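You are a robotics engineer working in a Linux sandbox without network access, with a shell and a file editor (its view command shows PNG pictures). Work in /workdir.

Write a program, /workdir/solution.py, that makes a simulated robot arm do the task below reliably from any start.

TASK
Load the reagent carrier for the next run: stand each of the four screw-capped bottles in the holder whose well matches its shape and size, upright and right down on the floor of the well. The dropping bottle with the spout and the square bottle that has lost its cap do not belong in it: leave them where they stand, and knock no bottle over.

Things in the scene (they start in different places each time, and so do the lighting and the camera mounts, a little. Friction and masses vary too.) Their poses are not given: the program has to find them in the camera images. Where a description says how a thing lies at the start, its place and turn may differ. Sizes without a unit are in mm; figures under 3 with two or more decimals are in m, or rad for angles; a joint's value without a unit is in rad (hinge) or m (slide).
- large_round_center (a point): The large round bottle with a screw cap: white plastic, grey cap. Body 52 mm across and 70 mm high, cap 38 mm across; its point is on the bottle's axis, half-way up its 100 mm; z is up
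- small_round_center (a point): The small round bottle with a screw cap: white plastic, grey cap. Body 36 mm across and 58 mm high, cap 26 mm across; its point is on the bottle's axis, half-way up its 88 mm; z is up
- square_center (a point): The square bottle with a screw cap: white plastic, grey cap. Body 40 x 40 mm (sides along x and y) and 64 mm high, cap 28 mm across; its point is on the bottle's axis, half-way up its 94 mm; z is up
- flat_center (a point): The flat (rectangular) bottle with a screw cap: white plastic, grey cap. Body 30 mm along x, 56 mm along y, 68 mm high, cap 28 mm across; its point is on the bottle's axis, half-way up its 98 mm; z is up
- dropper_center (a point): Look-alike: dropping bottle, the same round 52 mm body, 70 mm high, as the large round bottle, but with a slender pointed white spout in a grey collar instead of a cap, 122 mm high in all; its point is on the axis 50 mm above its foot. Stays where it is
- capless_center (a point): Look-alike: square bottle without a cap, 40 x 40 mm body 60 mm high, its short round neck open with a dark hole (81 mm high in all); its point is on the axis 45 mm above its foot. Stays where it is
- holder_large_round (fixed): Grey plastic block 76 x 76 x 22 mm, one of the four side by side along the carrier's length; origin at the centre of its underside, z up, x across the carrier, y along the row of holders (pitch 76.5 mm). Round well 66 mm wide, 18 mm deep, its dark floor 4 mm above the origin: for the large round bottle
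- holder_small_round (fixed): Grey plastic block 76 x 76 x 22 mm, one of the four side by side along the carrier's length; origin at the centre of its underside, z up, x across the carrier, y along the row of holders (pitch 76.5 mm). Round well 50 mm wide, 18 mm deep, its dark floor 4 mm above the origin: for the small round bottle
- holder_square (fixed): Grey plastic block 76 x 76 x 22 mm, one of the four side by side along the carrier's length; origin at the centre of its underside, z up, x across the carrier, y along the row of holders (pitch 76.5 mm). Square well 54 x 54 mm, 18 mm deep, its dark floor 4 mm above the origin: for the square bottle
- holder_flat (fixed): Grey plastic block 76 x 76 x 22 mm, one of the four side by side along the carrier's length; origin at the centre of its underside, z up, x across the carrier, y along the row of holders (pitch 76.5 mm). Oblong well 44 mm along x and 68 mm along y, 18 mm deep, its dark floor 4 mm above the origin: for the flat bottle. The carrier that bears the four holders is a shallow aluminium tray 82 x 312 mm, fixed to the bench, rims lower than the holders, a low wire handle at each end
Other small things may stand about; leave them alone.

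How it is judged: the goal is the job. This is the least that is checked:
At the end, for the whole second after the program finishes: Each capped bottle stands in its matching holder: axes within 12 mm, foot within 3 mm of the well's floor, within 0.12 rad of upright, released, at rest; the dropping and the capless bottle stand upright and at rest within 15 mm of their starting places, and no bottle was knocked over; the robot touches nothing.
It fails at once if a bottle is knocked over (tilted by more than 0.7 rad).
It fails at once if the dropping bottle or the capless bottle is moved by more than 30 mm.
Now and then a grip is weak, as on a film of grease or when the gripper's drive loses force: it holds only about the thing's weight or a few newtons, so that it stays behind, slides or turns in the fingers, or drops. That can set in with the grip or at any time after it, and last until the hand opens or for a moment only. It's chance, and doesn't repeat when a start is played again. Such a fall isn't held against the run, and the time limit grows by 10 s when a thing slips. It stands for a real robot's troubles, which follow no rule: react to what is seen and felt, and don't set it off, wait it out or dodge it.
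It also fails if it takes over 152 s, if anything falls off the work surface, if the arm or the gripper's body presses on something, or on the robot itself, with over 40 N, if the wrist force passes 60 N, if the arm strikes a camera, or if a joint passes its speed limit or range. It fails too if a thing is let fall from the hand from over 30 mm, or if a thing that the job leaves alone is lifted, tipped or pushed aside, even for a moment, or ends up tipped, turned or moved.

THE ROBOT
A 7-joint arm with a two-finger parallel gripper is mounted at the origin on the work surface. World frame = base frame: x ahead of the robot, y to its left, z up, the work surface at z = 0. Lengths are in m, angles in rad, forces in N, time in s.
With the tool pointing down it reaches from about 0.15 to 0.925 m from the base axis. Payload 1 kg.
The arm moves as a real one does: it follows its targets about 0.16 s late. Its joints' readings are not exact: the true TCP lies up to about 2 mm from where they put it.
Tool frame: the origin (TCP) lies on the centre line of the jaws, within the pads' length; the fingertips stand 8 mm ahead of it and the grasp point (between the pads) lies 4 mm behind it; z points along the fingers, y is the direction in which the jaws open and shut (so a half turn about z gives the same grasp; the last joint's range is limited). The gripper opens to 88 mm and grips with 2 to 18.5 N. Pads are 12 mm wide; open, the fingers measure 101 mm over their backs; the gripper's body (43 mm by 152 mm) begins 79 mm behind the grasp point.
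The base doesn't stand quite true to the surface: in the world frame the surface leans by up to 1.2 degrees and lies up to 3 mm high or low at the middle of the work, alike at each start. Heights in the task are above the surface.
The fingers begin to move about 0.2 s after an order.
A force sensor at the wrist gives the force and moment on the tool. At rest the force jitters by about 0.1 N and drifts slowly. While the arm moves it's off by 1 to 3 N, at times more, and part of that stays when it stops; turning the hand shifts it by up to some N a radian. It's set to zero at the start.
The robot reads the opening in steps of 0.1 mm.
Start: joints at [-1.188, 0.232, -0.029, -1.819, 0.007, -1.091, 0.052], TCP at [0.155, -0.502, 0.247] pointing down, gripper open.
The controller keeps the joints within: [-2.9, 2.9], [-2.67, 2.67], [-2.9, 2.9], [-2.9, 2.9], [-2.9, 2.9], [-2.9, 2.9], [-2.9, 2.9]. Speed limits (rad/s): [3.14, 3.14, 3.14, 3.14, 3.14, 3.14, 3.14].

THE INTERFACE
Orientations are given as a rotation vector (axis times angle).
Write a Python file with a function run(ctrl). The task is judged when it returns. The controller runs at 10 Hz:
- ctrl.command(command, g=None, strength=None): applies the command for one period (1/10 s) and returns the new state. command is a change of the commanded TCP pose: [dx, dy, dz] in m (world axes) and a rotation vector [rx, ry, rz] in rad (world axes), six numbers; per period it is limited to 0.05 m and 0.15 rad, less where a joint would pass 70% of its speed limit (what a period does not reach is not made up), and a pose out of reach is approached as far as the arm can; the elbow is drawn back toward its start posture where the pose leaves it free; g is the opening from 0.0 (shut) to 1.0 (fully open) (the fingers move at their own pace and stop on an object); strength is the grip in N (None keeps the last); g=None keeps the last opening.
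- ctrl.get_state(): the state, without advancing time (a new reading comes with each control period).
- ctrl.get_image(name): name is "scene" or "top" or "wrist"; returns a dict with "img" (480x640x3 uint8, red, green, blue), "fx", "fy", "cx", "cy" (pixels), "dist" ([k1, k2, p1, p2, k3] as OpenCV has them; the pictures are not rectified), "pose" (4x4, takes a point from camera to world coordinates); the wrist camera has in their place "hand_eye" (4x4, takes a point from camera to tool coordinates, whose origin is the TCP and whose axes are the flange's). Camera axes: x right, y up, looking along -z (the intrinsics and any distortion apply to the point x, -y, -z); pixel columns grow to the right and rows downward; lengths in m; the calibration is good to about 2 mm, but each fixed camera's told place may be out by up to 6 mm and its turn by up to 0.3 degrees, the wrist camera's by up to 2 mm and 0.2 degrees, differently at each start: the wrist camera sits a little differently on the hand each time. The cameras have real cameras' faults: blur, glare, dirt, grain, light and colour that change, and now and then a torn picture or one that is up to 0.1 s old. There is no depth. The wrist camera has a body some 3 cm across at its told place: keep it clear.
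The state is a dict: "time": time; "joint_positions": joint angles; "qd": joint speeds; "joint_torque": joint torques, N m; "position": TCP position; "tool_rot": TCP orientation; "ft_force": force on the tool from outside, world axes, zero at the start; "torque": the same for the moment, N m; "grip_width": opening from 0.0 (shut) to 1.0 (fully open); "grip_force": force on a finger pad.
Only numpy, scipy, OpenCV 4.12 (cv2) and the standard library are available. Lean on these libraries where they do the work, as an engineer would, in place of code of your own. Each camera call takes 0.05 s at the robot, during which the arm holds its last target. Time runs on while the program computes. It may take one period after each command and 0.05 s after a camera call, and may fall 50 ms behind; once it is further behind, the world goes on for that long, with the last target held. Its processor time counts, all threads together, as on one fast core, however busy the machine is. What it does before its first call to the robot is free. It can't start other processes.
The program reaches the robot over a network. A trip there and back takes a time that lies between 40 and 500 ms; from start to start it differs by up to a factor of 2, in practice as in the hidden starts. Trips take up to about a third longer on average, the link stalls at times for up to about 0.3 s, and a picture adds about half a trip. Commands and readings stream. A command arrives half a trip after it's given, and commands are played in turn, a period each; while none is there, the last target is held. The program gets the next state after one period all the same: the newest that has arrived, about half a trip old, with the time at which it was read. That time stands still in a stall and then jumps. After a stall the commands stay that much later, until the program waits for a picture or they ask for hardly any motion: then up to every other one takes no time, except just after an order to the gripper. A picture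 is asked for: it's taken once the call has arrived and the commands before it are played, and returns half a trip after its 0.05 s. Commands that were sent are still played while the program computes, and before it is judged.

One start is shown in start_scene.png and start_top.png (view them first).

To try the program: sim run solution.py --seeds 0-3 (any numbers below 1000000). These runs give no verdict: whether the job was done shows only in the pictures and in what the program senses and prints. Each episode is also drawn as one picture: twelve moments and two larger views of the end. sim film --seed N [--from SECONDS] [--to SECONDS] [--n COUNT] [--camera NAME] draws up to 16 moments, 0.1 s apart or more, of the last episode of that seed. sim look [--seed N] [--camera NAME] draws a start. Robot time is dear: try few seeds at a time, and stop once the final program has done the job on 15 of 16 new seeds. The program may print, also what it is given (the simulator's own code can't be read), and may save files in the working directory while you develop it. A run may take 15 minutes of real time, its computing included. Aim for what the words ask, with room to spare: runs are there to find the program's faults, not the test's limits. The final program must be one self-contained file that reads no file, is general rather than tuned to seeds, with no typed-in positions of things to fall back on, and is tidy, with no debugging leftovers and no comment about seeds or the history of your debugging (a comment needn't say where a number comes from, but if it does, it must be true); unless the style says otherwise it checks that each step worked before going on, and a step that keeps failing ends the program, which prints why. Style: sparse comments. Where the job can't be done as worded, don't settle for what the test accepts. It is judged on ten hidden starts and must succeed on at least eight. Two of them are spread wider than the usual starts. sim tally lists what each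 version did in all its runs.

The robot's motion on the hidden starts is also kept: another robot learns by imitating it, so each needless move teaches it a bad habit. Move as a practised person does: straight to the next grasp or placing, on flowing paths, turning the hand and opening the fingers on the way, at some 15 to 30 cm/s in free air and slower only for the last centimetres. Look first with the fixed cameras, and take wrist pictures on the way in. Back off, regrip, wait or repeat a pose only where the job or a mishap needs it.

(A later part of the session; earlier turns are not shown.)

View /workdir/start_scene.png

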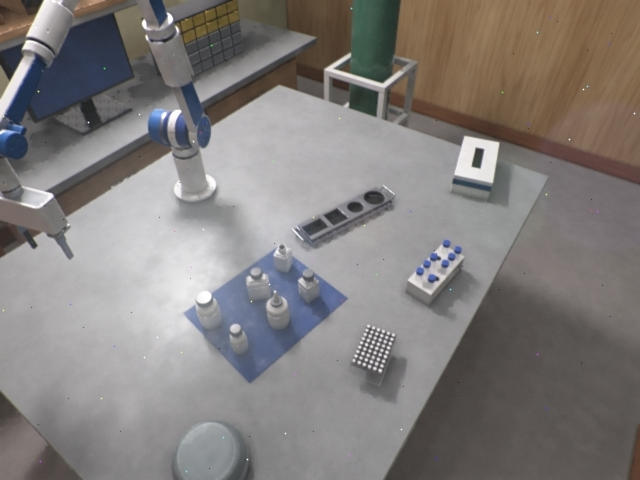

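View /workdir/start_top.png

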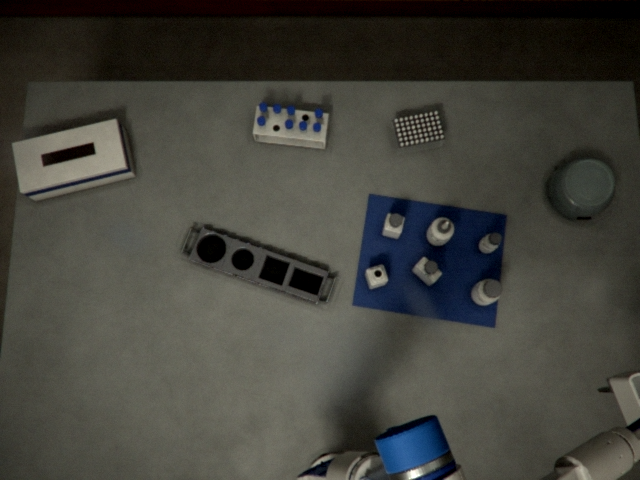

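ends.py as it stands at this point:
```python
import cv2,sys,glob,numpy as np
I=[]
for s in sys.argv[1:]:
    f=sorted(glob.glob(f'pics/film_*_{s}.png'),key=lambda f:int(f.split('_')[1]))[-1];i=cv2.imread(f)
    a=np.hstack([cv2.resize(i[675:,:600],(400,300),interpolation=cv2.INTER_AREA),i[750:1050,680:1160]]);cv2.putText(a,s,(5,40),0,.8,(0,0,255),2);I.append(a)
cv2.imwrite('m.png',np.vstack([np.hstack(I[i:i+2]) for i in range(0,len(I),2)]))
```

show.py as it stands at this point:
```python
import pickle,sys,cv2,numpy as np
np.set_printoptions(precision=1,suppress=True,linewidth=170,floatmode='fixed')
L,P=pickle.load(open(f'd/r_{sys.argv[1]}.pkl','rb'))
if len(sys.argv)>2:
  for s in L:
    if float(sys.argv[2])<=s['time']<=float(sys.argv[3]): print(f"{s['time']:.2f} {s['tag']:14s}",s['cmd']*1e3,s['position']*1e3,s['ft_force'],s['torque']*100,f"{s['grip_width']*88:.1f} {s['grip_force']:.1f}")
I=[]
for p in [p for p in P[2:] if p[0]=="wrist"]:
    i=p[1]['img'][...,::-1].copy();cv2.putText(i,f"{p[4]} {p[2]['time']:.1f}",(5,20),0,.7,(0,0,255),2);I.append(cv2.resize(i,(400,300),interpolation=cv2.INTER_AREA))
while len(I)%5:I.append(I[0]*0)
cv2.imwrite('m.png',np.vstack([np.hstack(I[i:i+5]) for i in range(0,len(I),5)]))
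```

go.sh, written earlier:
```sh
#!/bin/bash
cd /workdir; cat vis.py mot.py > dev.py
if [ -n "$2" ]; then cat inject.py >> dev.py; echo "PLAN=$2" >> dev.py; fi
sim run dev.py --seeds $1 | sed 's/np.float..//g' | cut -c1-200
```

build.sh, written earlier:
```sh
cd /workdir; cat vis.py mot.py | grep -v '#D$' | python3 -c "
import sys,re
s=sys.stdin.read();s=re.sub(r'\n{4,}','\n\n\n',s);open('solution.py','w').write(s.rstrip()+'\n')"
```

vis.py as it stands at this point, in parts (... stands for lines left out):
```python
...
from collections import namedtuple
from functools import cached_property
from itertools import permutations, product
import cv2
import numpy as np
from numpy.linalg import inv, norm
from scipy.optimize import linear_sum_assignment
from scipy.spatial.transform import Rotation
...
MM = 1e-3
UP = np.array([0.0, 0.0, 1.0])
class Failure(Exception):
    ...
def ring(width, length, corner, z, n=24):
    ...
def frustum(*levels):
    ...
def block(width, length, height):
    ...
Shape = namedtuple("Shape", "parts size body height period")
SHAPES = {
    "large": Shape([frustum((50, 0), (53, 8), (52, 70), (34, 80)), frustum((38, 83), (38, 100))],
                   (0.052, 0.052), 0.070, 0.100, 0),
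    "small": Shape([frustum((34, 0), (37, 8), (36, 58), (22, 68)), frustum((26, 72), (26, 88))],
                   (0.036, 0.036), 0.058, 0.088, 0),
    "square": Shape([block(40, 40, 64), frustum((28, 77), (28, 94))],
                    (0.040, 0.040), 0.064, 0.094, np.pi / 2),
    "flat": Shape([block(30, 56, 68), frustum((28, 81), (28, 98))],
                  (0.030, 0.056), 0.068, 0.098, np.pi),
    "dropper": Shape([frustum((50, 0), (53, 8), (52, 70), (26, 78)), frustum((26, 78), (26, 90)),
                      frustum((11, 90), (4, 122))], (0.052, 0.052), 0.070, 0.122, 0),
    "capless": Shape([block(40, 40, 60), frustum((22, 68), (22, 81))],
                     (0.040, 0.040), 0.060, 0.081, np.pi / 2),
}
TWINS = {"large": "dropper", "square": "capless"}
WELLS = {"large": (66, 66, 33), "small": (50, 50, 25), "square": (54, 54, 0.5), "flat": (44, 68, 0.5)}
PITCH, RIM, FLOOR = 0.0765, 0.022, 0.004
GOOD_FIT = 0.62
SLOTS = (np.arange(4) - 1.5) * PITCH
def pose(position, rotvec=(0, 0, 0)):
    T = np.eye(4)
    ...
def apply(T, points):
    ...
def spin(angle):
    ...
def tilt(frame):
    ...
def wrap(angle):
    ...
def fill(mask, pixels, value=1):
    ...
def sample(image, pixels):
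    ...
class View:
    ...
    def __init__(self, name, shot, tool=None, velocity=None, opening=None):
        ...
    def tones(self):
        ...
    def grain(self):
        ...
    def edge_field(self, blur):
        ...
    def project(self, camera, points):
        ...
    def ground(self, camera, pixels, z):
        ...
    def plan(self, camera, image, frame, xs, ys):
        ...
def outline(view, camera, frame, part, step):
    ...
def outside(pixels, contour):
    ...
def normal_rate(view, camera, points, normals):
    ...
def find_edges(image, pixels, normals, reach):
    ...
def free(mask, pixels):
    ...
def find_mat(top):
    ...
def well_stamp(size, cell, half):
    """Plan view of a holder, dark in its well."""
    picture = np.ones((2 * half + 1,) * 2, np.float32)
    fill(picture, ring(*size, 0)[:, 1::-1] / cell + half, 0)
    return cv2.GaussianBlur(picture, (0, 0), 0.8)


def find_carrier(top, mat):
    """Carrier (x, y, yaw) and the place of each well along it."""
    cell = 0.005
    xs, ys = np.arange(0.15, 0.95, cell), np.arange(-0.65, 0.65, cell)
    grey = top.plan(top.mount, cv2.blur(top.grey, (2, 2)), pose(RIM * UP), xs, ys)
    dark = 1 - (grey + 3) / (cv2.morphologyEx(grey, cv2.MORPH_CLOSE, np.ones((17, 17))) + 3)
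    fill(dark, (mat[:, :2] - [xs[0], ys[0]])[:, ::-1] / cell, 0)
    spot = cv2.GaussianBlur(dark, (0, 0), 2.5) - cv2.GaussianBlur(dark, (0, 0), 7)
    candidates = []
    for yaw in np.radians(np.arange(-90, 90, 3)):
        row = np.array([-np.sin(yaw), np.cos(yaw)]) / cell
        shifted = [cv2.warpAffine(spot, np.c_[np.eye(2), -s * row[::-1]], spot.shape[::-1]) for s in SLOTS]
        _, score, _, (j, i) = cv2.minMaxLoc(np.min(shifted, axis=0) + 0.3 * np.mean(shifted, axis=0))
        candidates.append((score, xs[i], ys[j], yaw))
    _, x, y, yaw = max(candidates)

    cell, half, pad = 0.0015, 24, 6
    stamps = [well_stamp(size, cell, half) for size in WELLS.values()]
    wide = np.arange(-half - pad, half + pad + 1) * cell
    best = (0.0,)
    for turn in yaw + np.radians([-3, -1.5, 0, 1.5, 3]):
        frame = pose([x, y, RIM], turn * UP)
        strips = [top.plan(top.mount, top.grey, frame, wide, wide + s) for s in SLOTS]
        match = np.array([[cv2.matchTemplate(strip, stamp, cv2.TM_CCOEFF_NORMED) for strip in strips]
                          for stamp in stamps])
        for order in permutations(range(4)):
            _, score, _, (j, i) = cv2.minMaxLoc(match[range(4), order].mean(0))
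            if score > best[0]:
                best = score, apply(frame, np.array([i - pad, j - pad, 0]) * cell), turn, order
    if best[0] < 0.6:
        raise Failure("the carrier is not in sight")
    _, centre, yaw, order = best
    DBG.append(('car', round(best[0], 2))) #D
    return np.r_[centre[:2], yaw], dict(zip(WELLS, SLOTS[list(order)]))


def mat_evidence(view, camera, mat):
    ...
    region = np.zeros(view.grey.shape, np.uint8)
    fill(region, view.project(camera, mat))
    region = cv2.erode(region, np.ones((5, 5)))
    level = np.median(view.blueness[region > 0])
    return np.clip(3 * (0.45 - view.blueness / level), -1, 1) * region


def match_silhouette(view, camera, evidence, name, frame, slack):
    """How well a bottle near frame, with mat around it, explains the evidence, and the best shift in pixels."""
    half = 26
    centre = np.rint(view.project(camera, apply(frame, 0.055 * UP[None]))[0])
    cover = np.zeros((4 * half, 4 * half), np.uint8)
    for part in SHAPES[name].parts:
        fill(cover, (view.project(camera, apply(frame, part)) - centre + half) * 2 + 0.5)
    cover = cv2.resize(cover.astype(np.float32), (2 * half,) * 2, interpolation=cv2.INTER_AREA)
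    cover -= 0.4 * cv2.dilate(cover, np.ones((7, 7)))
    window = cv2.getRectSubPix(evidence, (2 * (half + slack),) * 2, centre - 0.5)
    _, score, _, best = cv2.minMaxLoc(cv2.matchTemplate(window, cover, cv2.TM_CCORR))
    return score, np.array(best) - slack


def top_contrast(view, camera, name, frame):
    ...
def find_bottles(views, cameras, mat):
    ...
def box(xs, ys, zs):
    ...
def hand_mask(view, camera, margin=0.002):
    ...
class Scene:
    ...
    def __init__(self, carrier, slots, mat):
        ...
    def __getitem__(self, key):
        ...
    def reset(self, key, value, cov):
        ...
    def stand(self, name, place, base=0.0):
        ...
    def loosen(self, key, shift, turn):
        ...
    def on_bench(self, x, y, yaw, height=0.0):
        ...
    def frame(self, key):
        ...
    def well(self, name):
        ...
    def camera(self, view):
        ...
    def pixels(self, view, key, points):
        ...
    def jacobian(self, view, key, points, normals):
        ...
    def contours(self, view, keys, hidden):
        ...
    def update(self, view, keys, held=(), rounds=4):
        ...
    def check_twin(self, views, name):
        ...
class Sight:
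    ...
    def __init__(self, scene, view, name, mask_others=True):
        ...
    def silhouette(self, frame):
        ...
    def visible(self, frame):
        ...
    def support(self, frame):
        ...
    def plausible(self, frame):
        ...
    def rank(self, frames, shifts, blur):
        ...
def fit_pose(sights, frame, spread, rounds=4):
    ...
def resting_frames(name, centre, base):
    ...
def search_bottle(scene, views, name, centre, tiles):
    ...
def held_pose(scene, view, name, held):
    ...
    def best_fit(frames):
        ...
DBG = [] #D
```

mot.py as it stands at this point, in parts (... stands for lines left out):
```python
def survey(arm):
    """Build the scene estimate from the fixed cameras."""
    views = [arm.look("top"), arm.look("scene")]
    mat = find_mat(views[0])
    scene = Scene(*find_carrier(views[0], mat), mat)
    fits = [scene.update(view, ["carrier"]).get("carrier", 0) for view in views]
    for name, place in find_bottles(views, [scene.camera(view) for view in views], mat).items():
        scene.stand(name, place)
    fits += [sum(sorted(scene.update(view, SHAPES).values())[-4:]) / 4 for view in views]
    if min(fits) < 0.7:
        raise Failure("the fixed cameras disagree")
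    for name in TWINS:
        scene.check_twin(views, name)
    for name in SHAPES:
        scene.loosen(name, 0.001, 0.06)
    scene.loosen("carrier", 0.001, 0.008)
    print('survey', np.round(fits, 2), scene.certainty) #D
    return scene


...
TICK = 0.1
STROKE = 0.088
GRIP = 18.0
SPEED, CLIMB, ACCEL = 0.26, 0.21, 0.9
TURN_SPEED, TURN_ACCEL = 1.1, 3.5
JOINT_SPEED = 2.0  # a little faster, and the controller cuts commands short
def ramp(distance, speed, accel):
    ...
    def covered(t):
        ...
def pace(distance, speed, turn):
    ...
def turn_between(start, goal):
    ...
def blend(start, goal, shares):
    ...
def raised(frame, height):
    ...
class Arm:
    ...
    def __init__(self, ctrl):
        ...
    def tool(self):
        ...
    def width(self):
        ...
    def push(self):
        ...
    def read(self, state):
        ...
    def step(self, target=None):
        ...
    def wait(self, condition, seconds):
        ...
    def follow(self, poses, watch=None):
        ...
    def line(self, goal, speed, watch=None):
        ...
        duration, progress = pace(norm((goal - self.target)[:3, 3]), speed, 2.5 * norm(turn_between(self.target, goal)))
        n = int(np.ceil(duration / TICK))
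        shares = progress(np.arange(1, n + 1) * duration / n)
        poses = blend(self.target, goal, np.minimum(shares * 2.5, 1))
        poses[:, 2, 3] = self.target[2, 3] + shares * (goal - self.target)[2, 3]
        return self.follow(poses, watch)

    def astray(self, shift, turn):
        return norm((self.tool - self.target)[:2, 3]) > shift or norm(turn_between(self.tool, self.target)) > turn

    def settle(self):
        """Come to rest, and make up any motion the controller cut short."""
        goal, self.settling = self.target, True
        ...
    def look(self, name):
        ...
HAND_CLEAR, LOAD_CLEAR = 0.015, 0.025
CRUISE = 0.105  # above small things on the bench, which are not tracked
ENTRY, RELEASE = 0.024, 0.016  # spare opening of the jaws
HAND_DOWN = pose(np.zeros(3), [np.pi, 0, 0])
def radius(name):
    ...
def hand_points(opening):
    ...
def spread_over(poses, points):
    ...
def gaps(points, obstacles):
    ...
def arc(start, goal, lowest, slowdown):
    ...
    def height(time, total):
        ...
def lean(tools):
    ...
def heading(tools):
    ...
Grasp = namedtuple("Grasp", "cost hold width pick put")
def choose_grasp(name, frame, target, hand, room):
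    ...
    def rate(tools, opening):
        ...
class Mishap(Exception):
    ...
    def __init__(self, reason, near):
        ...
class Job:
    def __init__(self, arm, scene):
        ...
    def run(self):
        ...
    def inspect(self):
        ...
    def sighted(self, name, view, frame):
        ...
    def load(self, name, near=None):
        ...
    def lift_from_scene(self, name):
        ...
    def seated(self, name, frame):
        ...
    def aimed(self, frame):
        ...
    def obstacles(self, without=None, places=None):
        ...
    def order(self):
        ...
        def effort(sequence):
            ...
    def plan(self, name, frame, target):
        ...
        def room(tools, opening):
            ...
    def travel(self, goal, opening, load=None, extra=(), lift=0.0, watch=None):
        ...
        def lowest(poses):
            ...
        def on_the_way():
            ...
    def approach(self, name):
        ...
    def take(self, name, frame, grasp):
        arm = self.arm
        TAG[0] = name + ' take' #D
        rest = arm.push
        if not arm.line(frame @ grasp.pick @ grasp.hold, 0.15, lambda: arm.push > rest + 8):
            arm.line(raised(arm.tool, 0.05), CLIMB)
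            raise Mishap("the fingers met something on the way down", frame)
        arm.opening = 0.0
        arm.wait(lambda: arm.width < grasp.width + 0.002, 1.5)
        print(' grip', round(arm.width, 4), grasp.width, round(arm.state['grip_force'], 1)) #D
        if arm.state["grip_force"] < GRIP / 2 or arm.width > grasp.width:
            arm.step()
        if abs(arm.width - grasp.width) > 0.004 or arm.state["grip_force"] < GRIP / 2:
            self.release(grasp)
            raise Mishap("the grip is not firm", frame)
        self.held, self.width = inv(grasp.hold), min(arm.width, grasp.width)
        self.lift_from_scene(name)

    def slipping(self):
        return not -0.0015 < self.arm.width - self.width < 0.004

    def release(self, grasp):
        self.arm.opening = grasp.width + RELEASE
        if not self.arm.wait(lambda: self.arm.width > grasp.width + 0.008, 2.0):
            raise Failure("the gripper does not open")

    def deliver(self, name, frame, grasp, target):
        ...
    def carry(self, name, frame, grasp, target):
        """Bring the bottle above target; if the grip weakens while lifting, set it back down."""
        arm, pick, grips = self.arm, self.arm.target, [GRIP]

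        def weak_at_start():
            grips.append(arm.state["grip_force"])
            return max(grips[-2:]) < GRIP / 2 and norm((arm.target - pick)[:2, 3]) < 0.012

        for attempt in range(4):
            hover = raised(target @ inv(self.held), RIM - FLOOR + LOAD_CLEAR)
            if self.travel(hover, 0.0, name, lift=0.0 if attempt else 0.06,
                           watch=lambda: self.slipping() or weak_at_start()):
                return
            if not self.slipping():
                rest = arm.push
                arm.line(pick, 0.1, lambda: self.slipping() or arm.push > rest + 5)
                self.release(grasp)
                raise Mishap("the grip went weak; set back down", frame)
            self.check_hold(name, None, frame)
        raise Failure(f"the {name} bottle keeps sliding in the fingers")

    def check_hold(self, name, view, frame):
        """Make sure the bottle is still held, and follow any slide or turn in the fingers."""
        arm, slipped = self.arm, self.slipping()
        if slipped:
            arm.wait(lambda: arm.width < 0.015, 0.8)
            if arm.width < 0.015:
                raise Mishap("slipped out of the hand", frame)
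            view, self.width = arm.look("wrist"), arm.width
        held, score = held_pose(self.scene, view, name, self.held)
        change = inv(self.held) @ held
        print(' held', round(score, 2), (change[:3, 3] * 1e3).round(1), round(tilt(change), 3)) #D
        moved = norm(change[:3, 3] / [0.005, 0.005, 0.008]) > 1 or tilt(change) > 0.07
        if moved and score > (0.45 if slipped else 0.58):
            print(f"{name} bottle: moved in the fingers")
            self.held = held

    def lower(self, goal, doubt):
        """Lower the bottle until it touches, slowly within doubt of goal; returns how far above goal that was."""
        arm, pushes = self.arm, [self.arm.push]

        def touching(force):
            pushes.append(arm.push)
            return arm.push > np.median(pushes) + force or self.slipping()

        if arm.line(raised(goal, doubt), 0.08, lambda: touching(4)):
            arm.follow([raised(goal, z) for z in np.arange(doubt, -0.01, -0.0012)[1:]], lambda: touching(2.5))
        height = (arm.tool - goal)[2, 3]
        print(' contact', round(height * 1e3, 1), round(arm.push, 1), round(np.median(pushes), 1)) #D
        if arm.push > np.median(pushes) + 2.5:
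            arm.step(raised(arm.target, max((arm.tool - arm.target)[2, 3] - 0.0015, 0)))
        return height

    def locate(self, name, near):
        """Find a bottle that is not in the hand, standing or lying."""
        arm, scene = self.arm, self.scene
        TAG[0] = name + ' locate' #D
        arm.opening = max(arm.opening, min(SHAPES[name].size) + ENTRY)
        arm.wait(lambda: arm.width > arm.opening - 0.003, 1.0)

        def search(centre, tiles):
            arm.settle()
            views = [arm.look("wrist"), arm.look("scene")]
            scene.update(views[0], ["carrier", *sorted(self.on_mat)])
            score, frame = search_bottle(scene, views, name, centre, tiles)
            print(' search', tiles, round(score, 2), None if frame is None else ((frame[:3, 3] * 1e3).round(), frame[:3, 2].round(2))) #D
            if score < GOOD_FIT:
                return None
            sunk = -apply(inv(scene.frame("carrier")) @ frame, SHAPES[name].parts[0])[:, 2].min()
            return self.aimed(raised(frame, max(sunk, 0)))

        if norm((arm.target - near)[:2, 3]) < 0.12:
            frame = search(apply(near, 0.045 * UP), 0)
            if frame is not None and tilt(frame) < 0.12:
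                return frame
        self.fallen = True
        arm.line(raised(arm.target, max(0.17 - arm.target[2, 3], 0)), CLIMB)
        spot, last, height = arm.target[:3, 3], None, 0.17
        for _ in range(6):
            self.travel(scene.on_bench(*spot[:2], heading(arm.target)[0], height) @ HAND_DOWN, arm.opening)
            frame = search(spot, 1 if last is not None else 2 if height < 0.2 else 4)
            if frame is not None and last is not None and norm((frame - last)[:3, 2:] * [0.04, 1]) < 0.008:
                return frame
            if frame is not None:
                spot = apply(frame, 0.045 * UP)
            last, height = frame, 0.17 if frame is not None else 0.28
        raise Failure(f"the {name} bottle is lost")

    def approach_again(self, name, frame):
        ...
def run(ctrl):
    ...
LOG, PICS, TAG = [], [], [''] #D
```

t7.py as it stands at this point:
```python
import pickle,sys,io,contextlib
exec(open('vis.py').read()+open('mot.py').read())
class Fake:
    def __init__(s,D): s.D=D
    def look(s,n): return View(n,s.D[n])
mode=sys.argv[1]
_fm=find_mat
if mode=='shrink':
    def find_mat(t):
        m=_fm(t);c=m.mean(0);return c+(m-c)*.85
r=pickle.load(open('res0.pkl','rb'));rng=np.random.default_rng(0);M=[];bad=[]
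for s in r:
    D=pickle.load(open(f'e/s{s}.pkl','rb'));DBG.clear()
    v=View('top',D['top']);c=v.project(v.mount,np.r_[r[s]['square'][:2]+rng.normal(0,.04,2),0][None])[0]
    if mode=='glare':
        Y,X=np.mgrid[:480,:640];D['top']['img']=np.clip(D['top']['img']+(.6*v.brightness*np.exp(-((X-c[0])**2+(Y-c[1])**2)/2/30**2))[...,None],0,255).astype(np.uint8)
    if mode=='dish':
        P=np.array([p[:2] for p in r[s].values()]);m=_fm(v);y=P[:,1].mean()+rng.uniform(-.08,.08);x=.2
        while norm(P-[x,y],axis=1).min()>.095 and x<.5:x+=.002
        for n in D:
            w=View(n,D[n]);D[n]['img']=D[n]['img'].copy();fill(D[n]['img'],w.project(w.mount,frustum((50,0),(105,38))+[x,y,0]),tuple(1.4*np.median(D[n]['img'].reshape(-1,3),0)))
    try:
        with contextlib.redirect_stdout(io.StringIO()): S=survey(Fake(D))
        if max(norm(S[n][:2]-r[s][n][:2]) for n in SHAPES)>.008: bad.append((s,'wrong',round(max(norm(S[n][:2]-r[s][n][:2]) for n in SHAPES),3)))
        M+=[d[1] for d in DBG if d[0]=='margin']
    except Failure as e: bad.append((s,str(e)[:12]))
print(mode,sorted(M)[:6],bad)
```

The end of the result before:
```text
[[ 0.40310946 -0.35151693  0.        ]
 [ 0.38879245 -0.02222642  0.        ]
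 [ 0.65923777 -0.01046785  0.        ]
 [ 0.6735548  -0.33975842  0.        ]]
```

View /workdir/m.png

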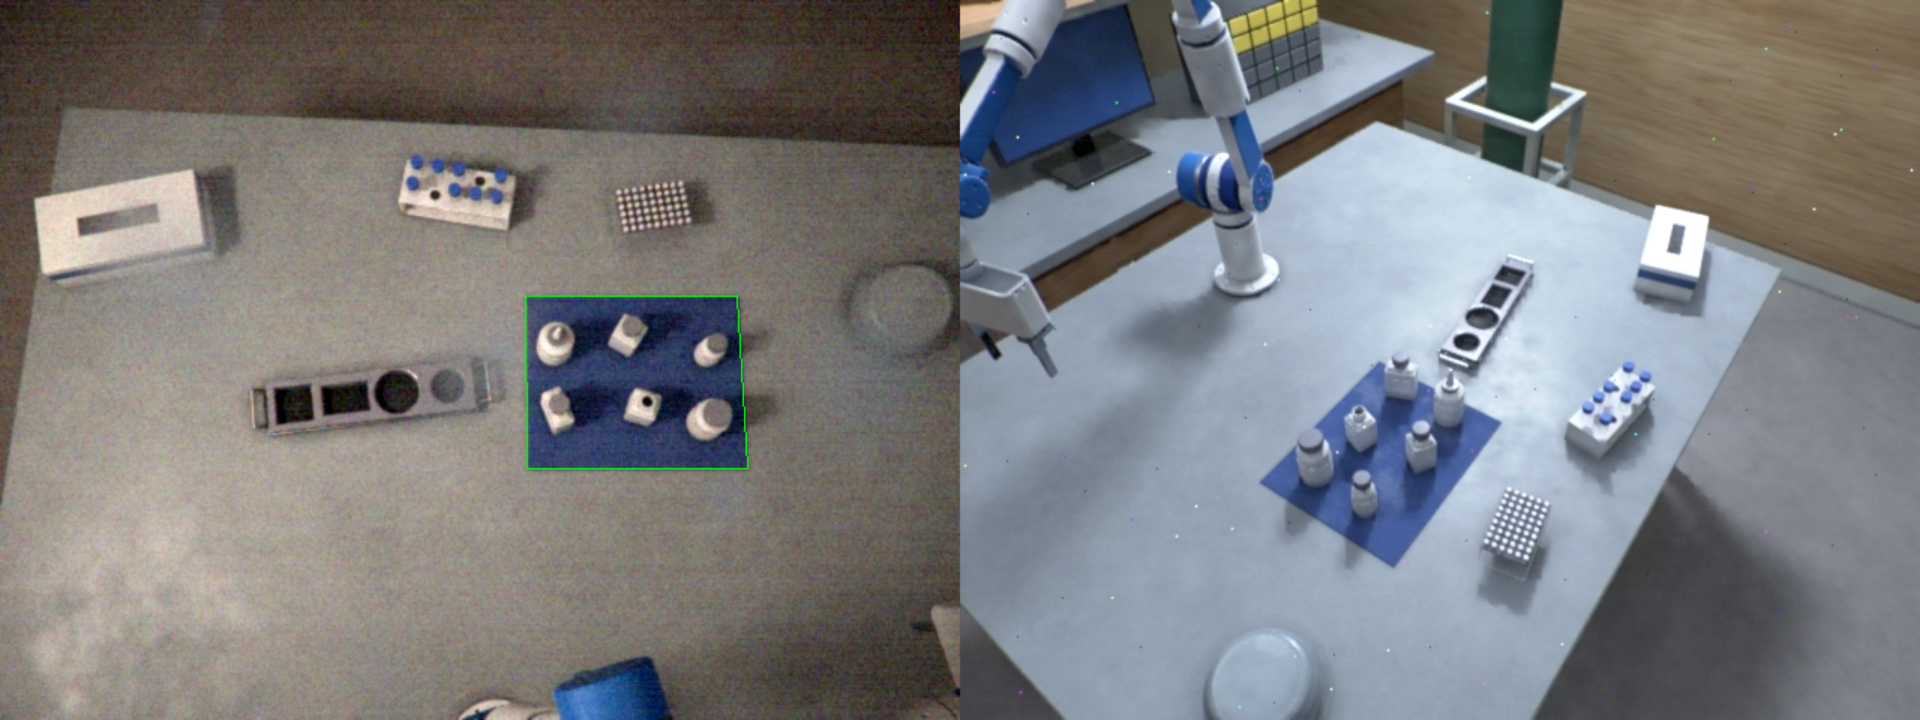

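```bash
cd /workdir; cp vis.py vis_old.py; python3 - <<'E'
s=open('vis.py').read()
def rep(a,b):
    global s
    assert a in s,a
    s=s.replace(a,b)
a=s.index("def find_carrier");b=s.index("def match_silhouette")
s=s[:a]+'''def find_row(views, mat):
    """(x, y, yaw) of the clearest row of four dark spots at the holders' pitch."""
    cell = 0.005
    xs, ys = np.arange(0.15, 0.95, cell), np.arange(-0.65, 0.65, cell)
    dark = 0
    for view in views:
        grey = view.plan(view.mount, cv2.blur(view.grey, (2, 2)), pose(RIM * UP), xs, ys)
        dark = dark + 1 - (grey + 3) / (cv2.morphologyEx(grey, cv2.MORPH_CLOSE, np.ones((17, 17))) + 3)
    fill(dark, (mat[:, :2] - [xs[0], ys[0]])[:, ::-1] / cell, 0)
    spot = cv2.GaussianBlur(dark, (0, 0), 2.5) - cv2.GaussianBlur(dark, (0, 0), 7)
    candidates = []
    for yaw in np.radians(np.arange(-90, 90, 3)):
        row = np.array([-np.sin(yaw), np.cos(yaw)]) / cell
        shifted = [cv2.warpAffine(spot, np.c_[np.eye(2), -s * row[::-1]], spot.shape[::-1]) for s in SLOTS]
        _, score, _, (j, i) = cv2.minMaxLoc(np.min(shifted, axis=0) + 0.3 * np.mean(shifted, axis=0))
        candidates.append((score, xs[i], ys[j], yaw))
    return max(candidates)[1:]


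def find_carrier(views, mat):
    """Carrier (x, y, yaw) and the place of each well along it."""
    x, y, yaw = find_row(views, mat)
    cell, half, pad = 0.0015, 24, 9
    stamps = [well_stamp(size, cell, half) for size in WELLS.values()]
    wide = np.arange(-half - pad, half + pad + 1) * cell
    best = (0.0,)
    for turn in yaw + np.radians([-3, -1.5, 0, 1.5, 3]):
        frame = pose([x, y, RIM], turn * UP)
        strips = [[view.plan(view.mount, view.grey, frame, wide, wide + s) for s in SLOTS] for view in views]
        match = np.array([[[cv2.matchTemplate(strip, stamp, cv2.TM_CCOEFF_NORMED) for strip in row]
                           for stamp in stamps] for row in strips])
        for order in permutations(range(4)):
            maps = match[:, range(4), order].mean(1)
            score = maps.max((1, 2)).mean()
            if score > best[0]:
                i, j = np.unravel_index(maps[0].argmax(), maps[0].shape)
                best = score, apply(frame, np.array([i - pad, j - pad, 0]) * cell), turn, order
    if best[0] < 0.6:
        raise Failure("the carrier is not in sight")
    _, centre, yaw, order = best
    DBG.append(('car', round(best[0], 2))) #D
    return np.r_[centre[:2], yaw], dict(zip(WELLS, SLOTS[list(order)]))


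def mat_evidence(view, camera, mat):
    """+1 where something hides the mat, -1 where the mat shows, 0 beyond it; less under glare or dirt."""
    region = np.zeros(view.grey.shape, np.uint8)
    fill(region, view.project(camera, mat))
    region = cv2.erode(region, np.ones((5, 5)))
    blueness = np.where(region > 0, view.blueness / np.median(view.blueness[region > 0]), 1)
    level = cv2.morphologyEx(blueness, cv2.MORPH_CLOSE, np.ones((31, 31))).clip(0.1, 1)
    return np.clip(3 * (0.45 - blueness / level), -1, 1) * np.minimum(2 * level, 1) * region


'''+s[b:]
open('vis.py','w').write(s)
s=open('mot.py').read()
rep("find_carrier(views[0], mat)","find_carrier(views, mat)")
rep("if min(fits) < 0.7:","if min(fits) < 0.5 or np.mean(fits) < 0.75:")
open('mot.py','w').write(s)
s=open('t7.py').read()
rep("    if mode=='dish':",'''    if mode.startswith('sm'):
        n={'t':'top','s':'scene'}[mode[2]];w=View(n,D[n]);P=np.array([p[:2] for p in r[s].values()])
        c=P[rng.integers(6)] if mode[3]=='m' else CAR[s][0][:2]+SLOTS[rng.integers(4)]*np.array([-np.sin(CAR[s][0][2]),np.cos(CAR[s][0][2])])
        c=w.project(w.mount,np.r_[c+rng.normal(0,.025,2),.03][None])[0];Y,X=np.mgrid[:480,:640]
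        a=(.78*np.exp(-(np.hypot(X-c[0],Y-c[1])/33)**4))[...,None];i=D[n]['img'];D[n]['img']=(i*(1-a)+a*np.median(i[150:350].reshape(-1,3),0)+rng.normal(0,2,i.shape)).clip(0,255).astype(np.uint8)
    if mode=='dish':''')
rep("for s in r:","CAR=pickle.load(open('car.pkl','rb'))\nfor s in r:")
rep("        M+=","        if S.slots!=CAR[s][1] or norm(S['carrier'][:2]-CAR[s][0][:2])>.008: bad.append((s,'car'))\n        M+=")
open('t7.py','w').write(s)
E
python3 - <<'E'
import pickle
exec(open('vis_old.py').read())
C={}
for s in pickle.load(open('res0.pkl','rb')):
    v=View('top',pickle.load(open(f'e/s{s}.pkl','rb'))['top']);C[s]=find_carrier(v,find_mat(v))
pickle.dump(C,open('car.pkl','wb'))
exec(open('vis.py').read()+open('mot.py').read())
import time
D=pickle.load(open('e/s402.pkl','rb'))
class F:
    def look(s,n): return View(n,D[n])
t=time.process_time();S=survey(F());print(S.slots,DBG[0],time.process_time()-t)
E
echo plain glare dish shrink smtm smtc smsm smsc | tr ' ' '\n' | OMP_NUM_THREADS=1 xargs -P4 -n1 python3 t7.py | sed 's/np.float..//g'
```

```text
survey [1. 1. 1. 1.] {'large': np.float32(0.3089573), 'square': np.float32(1.2531404)}
{'large': np.float64(-0.03825), 'small': np.float64(-0.11474999999999999), 'square': np.float64(0.11474999999999999), 'flat': np.float64(0.03825)} ('car', np.float32(0.95)) 1.7549535560000038
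shrink [2, 16, 19, 29, 31, 33] [(105, 'car'), (110, 'car')]
plain [58, 72, 77, 81, 88, 95] [(103, 'car'), (105, 'car'), (110, 'car')]
glare [55, 58, 63, 71, 71, 89] [(103, 'car'), (105, 'car'), (110, 'car')]
dish [9, 13, 15, 49, 56, 59] [(103, 'car'), (105, 'car'), (110, 'car'), (123, 'wrong', (0.248)), (125, 'wrong', (0.19))]
smtm [30, 32, 32, 48, 53, 58] [(103, 'car'), (105, 'car'), (110, 'car')]
smsm [43, 46, 57, 77, 78, 83] [(103, 'car'), (105, 'car'), (110, 'car')]
smtc [61, 67, 77, 80, 82, 92] [(103, 'car'), (105, 'car'), (110, 'car')]
smsc [60, 72, 75, 80, 88, 95] [(103, 'car'), (105, 'car'), (110, 'car')]
```

```bash
cd /workdir; OMP_NUM_THREADS=1 python3 - <<'E'
import pickle,time
exec(open('vis.py').read()+open('mot.py').read())
C=pickle.load(open('car.pkl','rb'))
for s in (103,105,110):
    D=pickle.load(open(f'e/s{s}.pkl','rb'))
    class F:
        def look(s,n): return View(n,D[n])
    t=time.process_time();S=survey(F());print(S.slots==C[s][1],(S['carrier']-C[s][0]).round(4),time.process_time()-t)
E
bash build.sh; sim run solution.py --seeds 402,500-507 | grep -v drawn; python3 ends.py 500 501 502 503 504 505 506 507
```

View /workdir/m.png

```text
survey [1. 1. 1. 1.] {'large': np.float32(0.4784886), 'square': np.float32(1.1952915)}
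True [-0.0017 -0.0084  0.0084] 1.80575349
survey [1.   1.   0.98 1.  ] {'large': np.float32(0.28394297), 'square': np.float32(0.8190137)}
True [-0.0074 -0.0039 -0.0002] 2.1718665610000003
survey [1.   0.99 0.99 0.99] {'large': np.float32(0.23653534), 'square': np.float32(0.9159189)}
True [ 0.0086 -0.0008  0.0102] 1.8042525410000003
seed 402: ran (35.49 s, 0.95 s of it while the program computed)
  peaks (forces smoothed over 0.04 s; joint_speed as a share of its limit): {'wrist_N': 12.81, 'joint_speed': 0.48}
  printed:
    All four bottles are seated.
seed 500: ran (36.24 s, 1.19 s of it while the program computed)
  peaks (forces smoothed over 0.04 s; joint_speed as a share of its limit): {'wrist_N': 12.0, 'joint_speed': 0.39}
  printed:
    All four bottles are seated.
seed 501: ran (39.58 s, 1.32 s of it while the program computed)
  peaks (forces smoothed over 0.04 s; joint_speed as a share of its limit): {'wrist_N': 33.43, 'joint_speed': 0.41}
  printed:
    flat bottle: the grip went weak; set back down
    All four bottles are seated.
seed 502: ran (43.88 s, 1.43 s of it while the program computed)
  peaks (forces smoothed over 0.04 s; joint_speed as a share of its limit): {'wrist_N': 56.13, 'joint_speed': 0.41}
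  printed:
    square bottle: the grip went weak; set back down
    All four bottles are seated.
seed 503: ran (35.92 s, 0.69 s of it while the program computed)
  peaks (forces smoothed over 0.04 s; joint_speed as a share of its limit): {'wrist_N': 17.47, 'joint_speed': 0.28}
  printed:
    All four bottles are seated.
seed 504: ran (35.48 s, 1.02 s of it while the program computed)
  peaks (forces smoothed over 0.04 s; joint_speed as a share of its limit): {'wrist_N': 12.58, 'joint_speed': 0.47}
  printed:
    All four bottles are seated.
seed 505: ran (34.29 s, 0.8 s of it while the program computed)
  peaks (forces smoothed over 0.04 s; joint_speed as a share of its limit): {'wrist_N': 15.29, 'joint_speed': 0.41}
  printed:
    All four bottles are seated.
seed 506: ran (42.73 s, 1.87 s of it while the program computed)
  peaks (forces smoothed over 0.04 s; joint_speed as a share of its limit): {'wrist_N': 14.98, 'joint_speed': 0.32}
  printed:
    square bottle: the grip went weak; set back down
    All four bottles are seated.
seed 507: ran (35.17 s, 0.62 s of it while the program computed)
  peaks (forces smoothed over 0.04 s; joint_speed as a share of its limit): {'wrist_N': 18.99, 'joint_speed': 0.42}
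  printed:
    All four bottles are seated.
9 run
```

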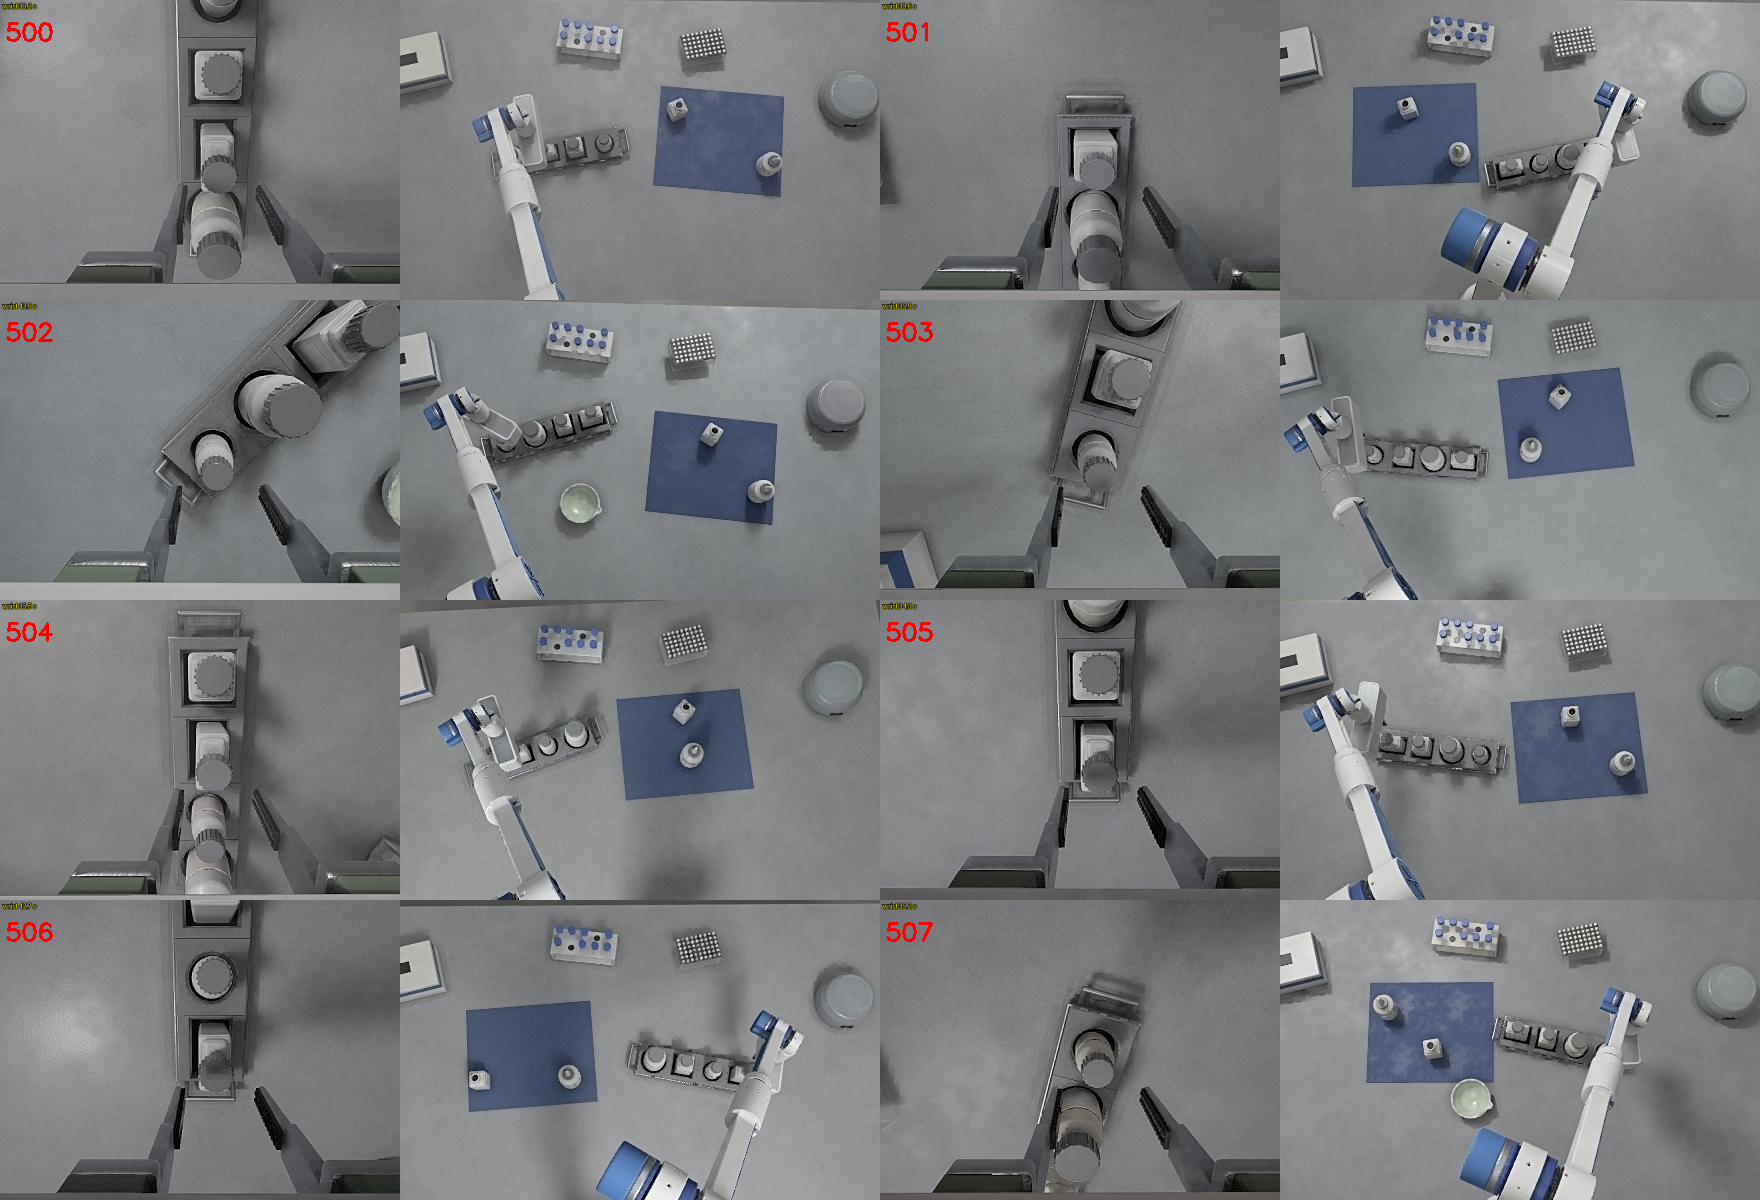

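```bash
cd /workdir; python3 - <<'E'
s=open('mot.py').read()
def rep(a,b):
    global s
    assert a in s,a
    s=s.replace(a,b)
rep('''                rest = arm.push
                arm.line(pick, 0.1, lambda: self.slipping() or arm.push > rest + 5)
                self.release(grasp)
''','''                self.set_back(name, pick, grasp)
''')
rep('''    def check_hold(self''','''    def set_back(self, name, pick, grasp):
        """Return a weakly held bottle. Fingers that have slid up to the cap must stay above the shoulder."""
        arm = self.arm
        arm.wait(lambda: norm((arm.tool - arm.target)[:3, 3]) < 0.004, 0.6)
        if self.slipping():
            pick = raised(pick, SHAPES[name].height - 0.008 - grasp.hold[2, 3])
        rest, self.width = arm.push, arm.width
        if pick[2, 3] < arm.target[2, 3] and arm.width > 0.015:
            if not arm.line(pick, 0.05, lambda: self.slipping() or arm.push > rest + 3):
                arm.ease()
        self.release(grasp)

    def check_hold(self''')
rep('''        if arm.push > np.median(pushes) + 2.5:
            arm.step(raised(arm.target, max((arm.tool - arm.target)[2, 3] - 0.0015, 0)))
''','''        arm.ease()
''')
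rep('''    def astray(self''','''    def ease(self):
        """Take back the part of a descent that the arm has not made yet."""
        self.step(raised(self.target, max((self.tool - self.target)[2, 3] - 0.0015, 0)))

    def astray(self''')
open('mot.py','w').write(s)
E
./go.sh 502,506 "[('slide',1,3),('slide',2,3),('slide',2,4),('weak',2,30)]" | grep -vE "hover|well|plans|seen|held"
```

```text
seed 502: ran (50.32 s, 1.28 s of it while the program computed)
  peaks (forces smoothed over 0.04 s; joint_speed as a share of its limit): {'wrist_N': 15.01, 'joint_speed': 0.41}
  printed:
    survey [1.   0.97 0.88 1.  ] {'large': (0.5505839), 'square': (1.3631381)}
     grip 0.0398 0.04 18.0
    INJECT square ('slide', 1, 3)
    square bottle: the grip went weak; set back down
     search 0 0.92 (array([ 517., -362.,   -3.]), array([-0.02, -0.01,  1.  ]))
     grip 0.0398 0.04 18.0
     contact -1.2 5.3 -1.3
     grip 0.0511 0.052 18.0
    INJECT large ('slide', 2, 3)
    large bottle: the grip went weak; set back down
     search 0 0.89 (array([ 563., -137.,    2.]), array([-0.01, -0.01,  1.  ]))
     grip 0.0511 0.052 18.0
     contact 0.3 7.4 -0.8
     grip 0.0298 0.03 18.0
    INJECT flat ('slide', 2, 4)
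    flat bottle: the grip went weak; set back down
     search 0 0.91 (array([ 449., -236.,   -3.]), array([-0.02, -0.  ,  1.  ]))
     grip 0.0298 0.03 18.0
     contact 1.1 3.8 -1.4
     grip 0.0355 0.036 18.0
    INJECT small ('weak', 2, 30)
    small bottle: the grip went weak; set back down
     search 0 0.87 (array([ 448., -134.,   -2.]), array([-0.02, -0.  ,  1.  ]))
     grip 0.0355 0.036 18.0
     contact -0.2 6.2 -0.7
    All four bottles are seated.
    log 237074
seed 506: ran (69.7 s, 3.67 s of it while the program computed)
  peaks (forces smoothed over 0.04 s; joint_speed as a share of its limit): {'wrist_N': 20.28, 'joint_speed': 0.5}
  printed:
    survey [1. 1. 1. 1.] {'large': (0.32989204), 'square': (0.80225617)}
     grip 0.0354 0.036 18.0
    INJECT small ('slide', 1, 3)
    small bottle: the grip went weak; set back down
     search 0 0.63 (array([594., 116.,  43.]), array([ 0.31,  0.81, -0.49]))
     search 2 0.83 (array([615., 134.,  32.]), array([ 0.93,  0.32, -0.17]))
     search 1 0.8 (array([613., 134.,  31.]), array([ 0.95,  0.3 , -0.08]))
     grip 0.0352 0.036 18.0
     contact 4.0 5.0 -0.5
     search 0 0.72 (array([ 476., -223.,    5.]), array([-0.01,  0.01,  1.  ]))
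     grip 0.0398 0.04 18.0
    INJECT square ('slide', 2, 3)
    square bottle: the grip went weak; set back down
     search 0 0.85 (array([582., 259.,   7.]), array([-0., -0.,  1.]))
     grip 0.0398 0.04 18.0
     contact 6.4 10.0 -1.1
     grip 0.0514 0.052 18.0
    INJECT large ('slide', 2, 4)
    large bottle: the grip went weak; set back down
     search 0 0.84 (array([568., 361.,   4.]), array([-0.02, -0.  ,  1.  ]))
     grip 0.0511 0.052 18.0
     contact 5.0 8.1 -1.2
     grip 0.0298 0.03 18.0
    INJECT flat ('weak', 2, 30)
    flat bottle: the grip went weak; set back down
     search 0 0.71 (array([480., 245.,   3.]), array([-0.03, -0.  ,  1.  ]))
     grip 0.0298 0.03 17.9
     contact 7.8 14.0 -0.8
    All four bottles are seated.
    log 238419
seed 502 drawn, picture: /workdir/pics/film_109_502.png
seed 506 drawn, picture: /workdir/pics/film_109_506.png
2 run
```

```bash
cd /workdir; python3 show.py 238419 0 9 | grep -E "take|carry|locate" | tail -n +8 | head -32 | cut -c1-135; sim film --seed 506 --from 5.0 --to 7.2 --n 12 --camera wrist
```

```text
5.33 small take     [590.1 126.3  48.7] [589.7 125.7  52.9] [-0.7  0.0 -0.2] [-1.5  1.1 -0.5] 60.0 0.0
5.42 small take     [590.1 126.3  48.7] [589.8 125.8  49.9] [ 0.3 -0.4 -0.3] [ 0.3 -0.4  0.1] 60.0 0.0
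5.53 small take     [590.1 126.3  48.7] [589.5 125.7  49.2] [-0.0 -0.4  0.1] [-1.0  0.0  0.9] 56.0 0.0
5.62 small take     [590.1 126.3  48.7] [589.2 125.6  48.9] [ 0.0  0.2 -0.2] [-1.6 -0.5  2.1] 39.8 0.0
5.72 small take     [590.1 126.3  48.7] [589.3 125.6  48.9] [-0.1 -0.1 -0.6] [-0.7  2.4  0.1] 35.4 18.0
5.83 small carry    [590.1 126.3  50.6] [589.6 125.7  48.9] [ 0.3 -0.1 -0.7] [ 1.0 -1.5  1.0] 35.4 18.0
5.92 small carry    [590.1 126.3  61.4] [590.0 125.8  49.3] [-0.1  0.0 -1.0] [ 0.2 -1.9  1.3] 35.4 18.0
6.03 small carry    [590.1 126.3  80.8] [589.2 125.7  52.3] [ 0.2 -0.4 -0.5] [-1.2  0.7  2.0] 36.1 0.0
6.12 small carry    [590.1 126.1 101.7] [589.2 125.6  64.1] [0.3 0.7 1.0] [ 0.5  0.4 -0.1] 36.4 0.0
6.22 small carry    [590.1 126.1 101.7] [590.4 125.8  82.6] [-0.5 -0.7  0.8] [-0.2  0.8 -0.7] 36.4 0.0
6.33 small carry    [590.1 126.1 101.7] [591.6 126.0  97.1] [-0.9 -0.6  1.4] [-0.4  1.3  0.4] 32.4 0.0
6.42 small carry    [590.1 126.1 101.7] [590.8 125.8 101.1] [-0.5 -0.1 -0.4] [-0.7  1.5  0.2] 16.3 0.0
6.53 small carry    [590.1 126.1  98.9] [590.6 125.6 102.0] [-1.1 -0.1  2.7] [-1.2  4.3  1.1] 2.6 2.0
6.62 small carry    [590.1 126.1 100.5] [590.7 125.6 102.3] [-0.8 -0.5  2.9] [-3.0  7.0  0.2] 0.5 2.1
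6.72 small carry    [590.1 126.1 100.5] [590.7 125.7 102.2] [-0.7 -0.1  4.0] [-2.0  7.4  0.6] 0.5 2.7
6.83 small carry    [590.1 126.1 100.5] [590.7 125.7 102.2] [-0.7 -0.2  4.9] [-2.3  8.6  0.3] 0.5 3.0
6.92 small carry    [590.1 126.1 100.5] [590.9 125.8 102.2] [-0.4 -0.4  6.1] [-2.9  5.3  1.4] 4.5 3.0
7.03 small carry    [590.1 126.1 100.5] [591.4 125.9 102.4] [ 0.4 -0.3  4.9] [ 0.9 -9.4 -0.1] 20.7 2.4
7.12 small carry    [590.1 126.1 100.5] [591.2 126.0 102.0] [ 0.6 -0.2  3.5] [  2.5 -14.5   1.2] 39.1 1.7
7.22 small carry    [590.1 126.1 100.5] [590.7 125.9 101.4] [0.7 0.1 3.3] [  3.3 -19.9   0.5] 50.3 1.9
7.33 small locate   [590.1 126.1 100.5] [590.7 125.9 101.2] [0.6 0.2 3.6] [  4.7 -21.2  -0.8] 51.8 1.9
7.42 small locate   [590.1 126.1 100.5] [590.6 125.9 101.2] [0.4 0.1 4.0] [  4.1 -22.5  -0.6] 51.9 2.0
7.53 small locate   [590.1 126.1 100.5] [590.4 125.8 101.0] [0.7 0.1 2.6] [  3.0 -17.8   0.1] 55.9 1.4
7.62 small locate   [590.1 126.1 100.5] [590.2 125.8 100.7] [0.8 0.0 3.1] [  4.3 -22.0  -0.7] 59.5 1.6
7.72 small locate   [590.1 126.1 100.5] [590.1 125.7 100.7] [0.6 0.1 3.3] [  5.1 -20.8  -0.7] 60.0 1.6
7.85 small locate   [590.1 126.1 100.5] [590.1 125.7 100.8] [0.6 0.1 3.0] [  5.2 -19.1   0.7] 60.0 1.5
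7.98 small locate   [590.1 126.1 100.5] [590.0 125.7 100.8] [0.6 0.1 3.0] [  3.0 -21.8  -0.6] 60.0 1.5
8.31 small locate   [590.1 126.1 101.9] [590.0 125.7 100.8] [0.6 0.1 2.9] [  5.1 -19.9   1.7] 60.0 1.4
8.41 small locate   [590.1 126.1 110.0] [589.8 125.7 100.9] [0.9 0.3 2.4] [  4.2 -16.5   0.4] 60.0 1.2
8.51 small locate   [590.1 126.1 125.9] [588.3 125.4 102.3] [-0.5  0.0 -0.6] [ 1.1  1.3 -2.2] 60.0 0.0
8.61 small locate   [590.1 126.1 144.6] [587.8 125.2 110.8] [ 0.3 -1.0 -0.3] [-0.5  0.2 -0.6] 60.0 0.0
8.71 small locate   [590.1 126.1 160.5] [589.1 125.5 126.9] [ 1.0 -0.2  1.2] [-2.0 -1.2  0.8] 60.0 0.0
picture: /workdir/pics/part_1_506.png
```

```bash
cd /workdir; python3 - <<'E'
s=open('mot.py').read()
def rep(a,b):
    global s
    assert a in s,a
    s=s.replace(a,b)
rep('''        arm, pick, grips = self.arm, self.arm.target, [GRIP]

        def weak_at_start():
            grips.append(arm.state["grip_force"])
            return max(grips[-2:]) < GRIP / 2 and''','''        arm, pick = self.arm, self.arm.target

        def weak_at_start():
            return arm.state["grip_force"] < GRIP / 2 and''')
a=s.index("        arm.wait(lambda: norm((arm.tool - arm.target)[:3, 3]) < 0.004, 0.6)");b=s.index("    def check_hold(self")
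s=s[:a]+'''        if (arm.target - pick)[2, 3] > 0.018:
            arm.wait(lambda: norm((arm.tool - arm.target)[:3, 3]) < 0.004, 0.6)
        if self.slipping():
            if arm.wait(self.empty, 0.6):
                return
            pick = raised(pick, SHAPES[name].height - 0.008 - grasp.hold[2, 3])
        rest, self.width = arm.push, arm.width
        if pick[2, 3] < arm.target[2, 3] and not arm.line(pick, 0.05, lambda: self.slipping() or arm.push > rest + 3):
            arm.ease()
        if not self.empty():
            self.release(grasp)

'''+s[b:]
rep('''            arm.wait(lambda: arm.width < 0.015, 0.8)
            if arm.width < 0.015:
''','''            if arm.wait(self.empty, 0.8):
''')
rep('''    def release(self, grasp):''','''    def empty(self):
        return self.arm.width < 0.015

    def release(self, grasp):''')
rep('''        arm.opening = max(arm.opening, min(SHAPES''','''        clear = near[2, 3] + SHAPES[name].height + HAND_CLEAR + 0.008 - arm.target[2, 3]
        if self.empty() and clear > 0:
            arm.line(raised(arm.target, clear), CLIMB)
        arm.opening = max(arm.opening, min(SHAPES''')
rep('''            sunk = -apply(inv(scene.frame("carrier")) @ frame, SHAPES[name].parts[0])[:, 2].min()
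            return self.aimed(raised(frame, max(sunk, 0)))
''','''            gap = apply(inv(scene.frame("carrier")) @ frame, SHAPES[name].parts[0])[:, 2].min()
            return self.aimed(raised(frame, -gap) if gap < 0.008 else frame)
''')
rep('"the grip went weak; set back down"','"the grip went weak while lifting"')
open('mot.py','w').write(s)
E
./go.sh 506,501 "[('slide',1,3),('slide',3,3),('slide',2,2),('slide',4,3)]" | grep -vE "hover|well|plans|seen |held"
```

```text
seed 506: ran (53.37 s, 1.33 s of it while the program computed)
  peaks (forces smoothed over 0.04 s; joint_speed as a share of its limit): {'wrist_N': 13.84, 'joint_speed': 0.34}
  printed:
    survey [1. 1. 1. 1.] {'large': (0.32989204), 'square': (0.80225617)}
     grip 0.0354 0.036 18.0
    INJECT small ('slide', 1, 3)
    small bottle: the grip went weak while lifting
     search 0 0.85 (array([588., 128.,   3.]), array([-0.01,  0.  ,  1.  ]))
     grip 0.0353 0.036 18.0
     contact 3.2 3.3 -0.3
     grip 0.0398 0.04 18.0
    INJECT square ('slide', 3, 3)
    square bottle: the grip went weak while lifting
     search 0 0.86 (array([582., 261.,   4.]), array([-0.01, -0.01,  1.  ]))
     grip 0.0398 0.04 18.0
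     contact 2.5 7.3 -0.8
     grip 0.0514 0.052 18.0
    INJECT large ('slide', 2, 2)
    large bottle: the grip went weak while lifting
     search 0 0.86 (array([562., 368.,   3.]), array([-0.03, -0.01,  1.  ]))
     grip 0.0515 0.052 18.0
     contact 3.7 6.9 -1.3
     grip 0.0298 0.03 17.9
    INJECT flat ('slide', 4, 3)
    flat bottle: the grip went weak while lifting
     search 0 0.85 (array([472., 237.,   1.]), array([-0.02, -0.01,  1.  ]))
     grip 0.0298 0.03 18.0
     contact 3.4 3.5 -1.3
    All four bottles are seated.
    log 238419
seed 501: ran (57.15 s, 1.53 s of it while the program computed)
  peaks (forces smoothed over 0.04 s; joint_speed as a share of its limit): {'wrist_N': 20.19, 'joint_speed': 0.41}
  printed:
    survey [1.   0.99 1.   1.  ] {'large': (0.21490283), 'square': (0.9338843)}
     grip 0.0512 0.052 18.0
    INJECT large ('slide', 1, 3)
    large bottle: the grip went weak while lifting
     search 0 0.82 (array([472., 337.,   1.]), array([-0.02, -0.  ,  1.  ]))
     grip 0.0511 0.052 18.0
    large bottle: slipped out of the hand
     search 0 0.86 (array([471., 335.,   0.]), array([-0.02, -0.01,  1.  ]))
     grip 0.0511 0.052 18.0
     contact 3.3 3.7 -1.4
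     grip 0.0353 0.036 18.0
    INJECT small ('slide', 3, 3)
    small bottle: the grip went weak while lifting
     search 0 0.91 (array([613., 117.,   4.]), array([-0.01, -0.01,  1.  ]))
     grip 0.0353 0.036 18.0
     contact 2.4 8.5 -0.5
     grip 0.0559 0.056 18.0
    INJECT flat ('slide', 2, 2)
    flat bottle: the grip went weak while lifting
     search 0 0.87 (array([604., 339.,   2.]), array([-0.02, -0.01,  1.  ]))
     grip 0.0557 0.056 18.0
     contact 1.7 12.0 -1.5
     grip 0.0398 0.04 18.0
    INJECT square ('slide', 4, 3)
    square bottle: the grip went weak while lifting
     search 0 0.92 (array([504., 209.,   0.]), array([-0.02, -0.02,  1.  ]))
     grip 0.0398 0.04 18.0
     contact 1.8 10.5 -0.8
    All four bottles are seated.
    log 210920
seed 501 drawn, picture: /workdir/pics/film_111_501.png
seed 506 drawn, picture: /workdir/pics/film_111_506.png
2 run
```

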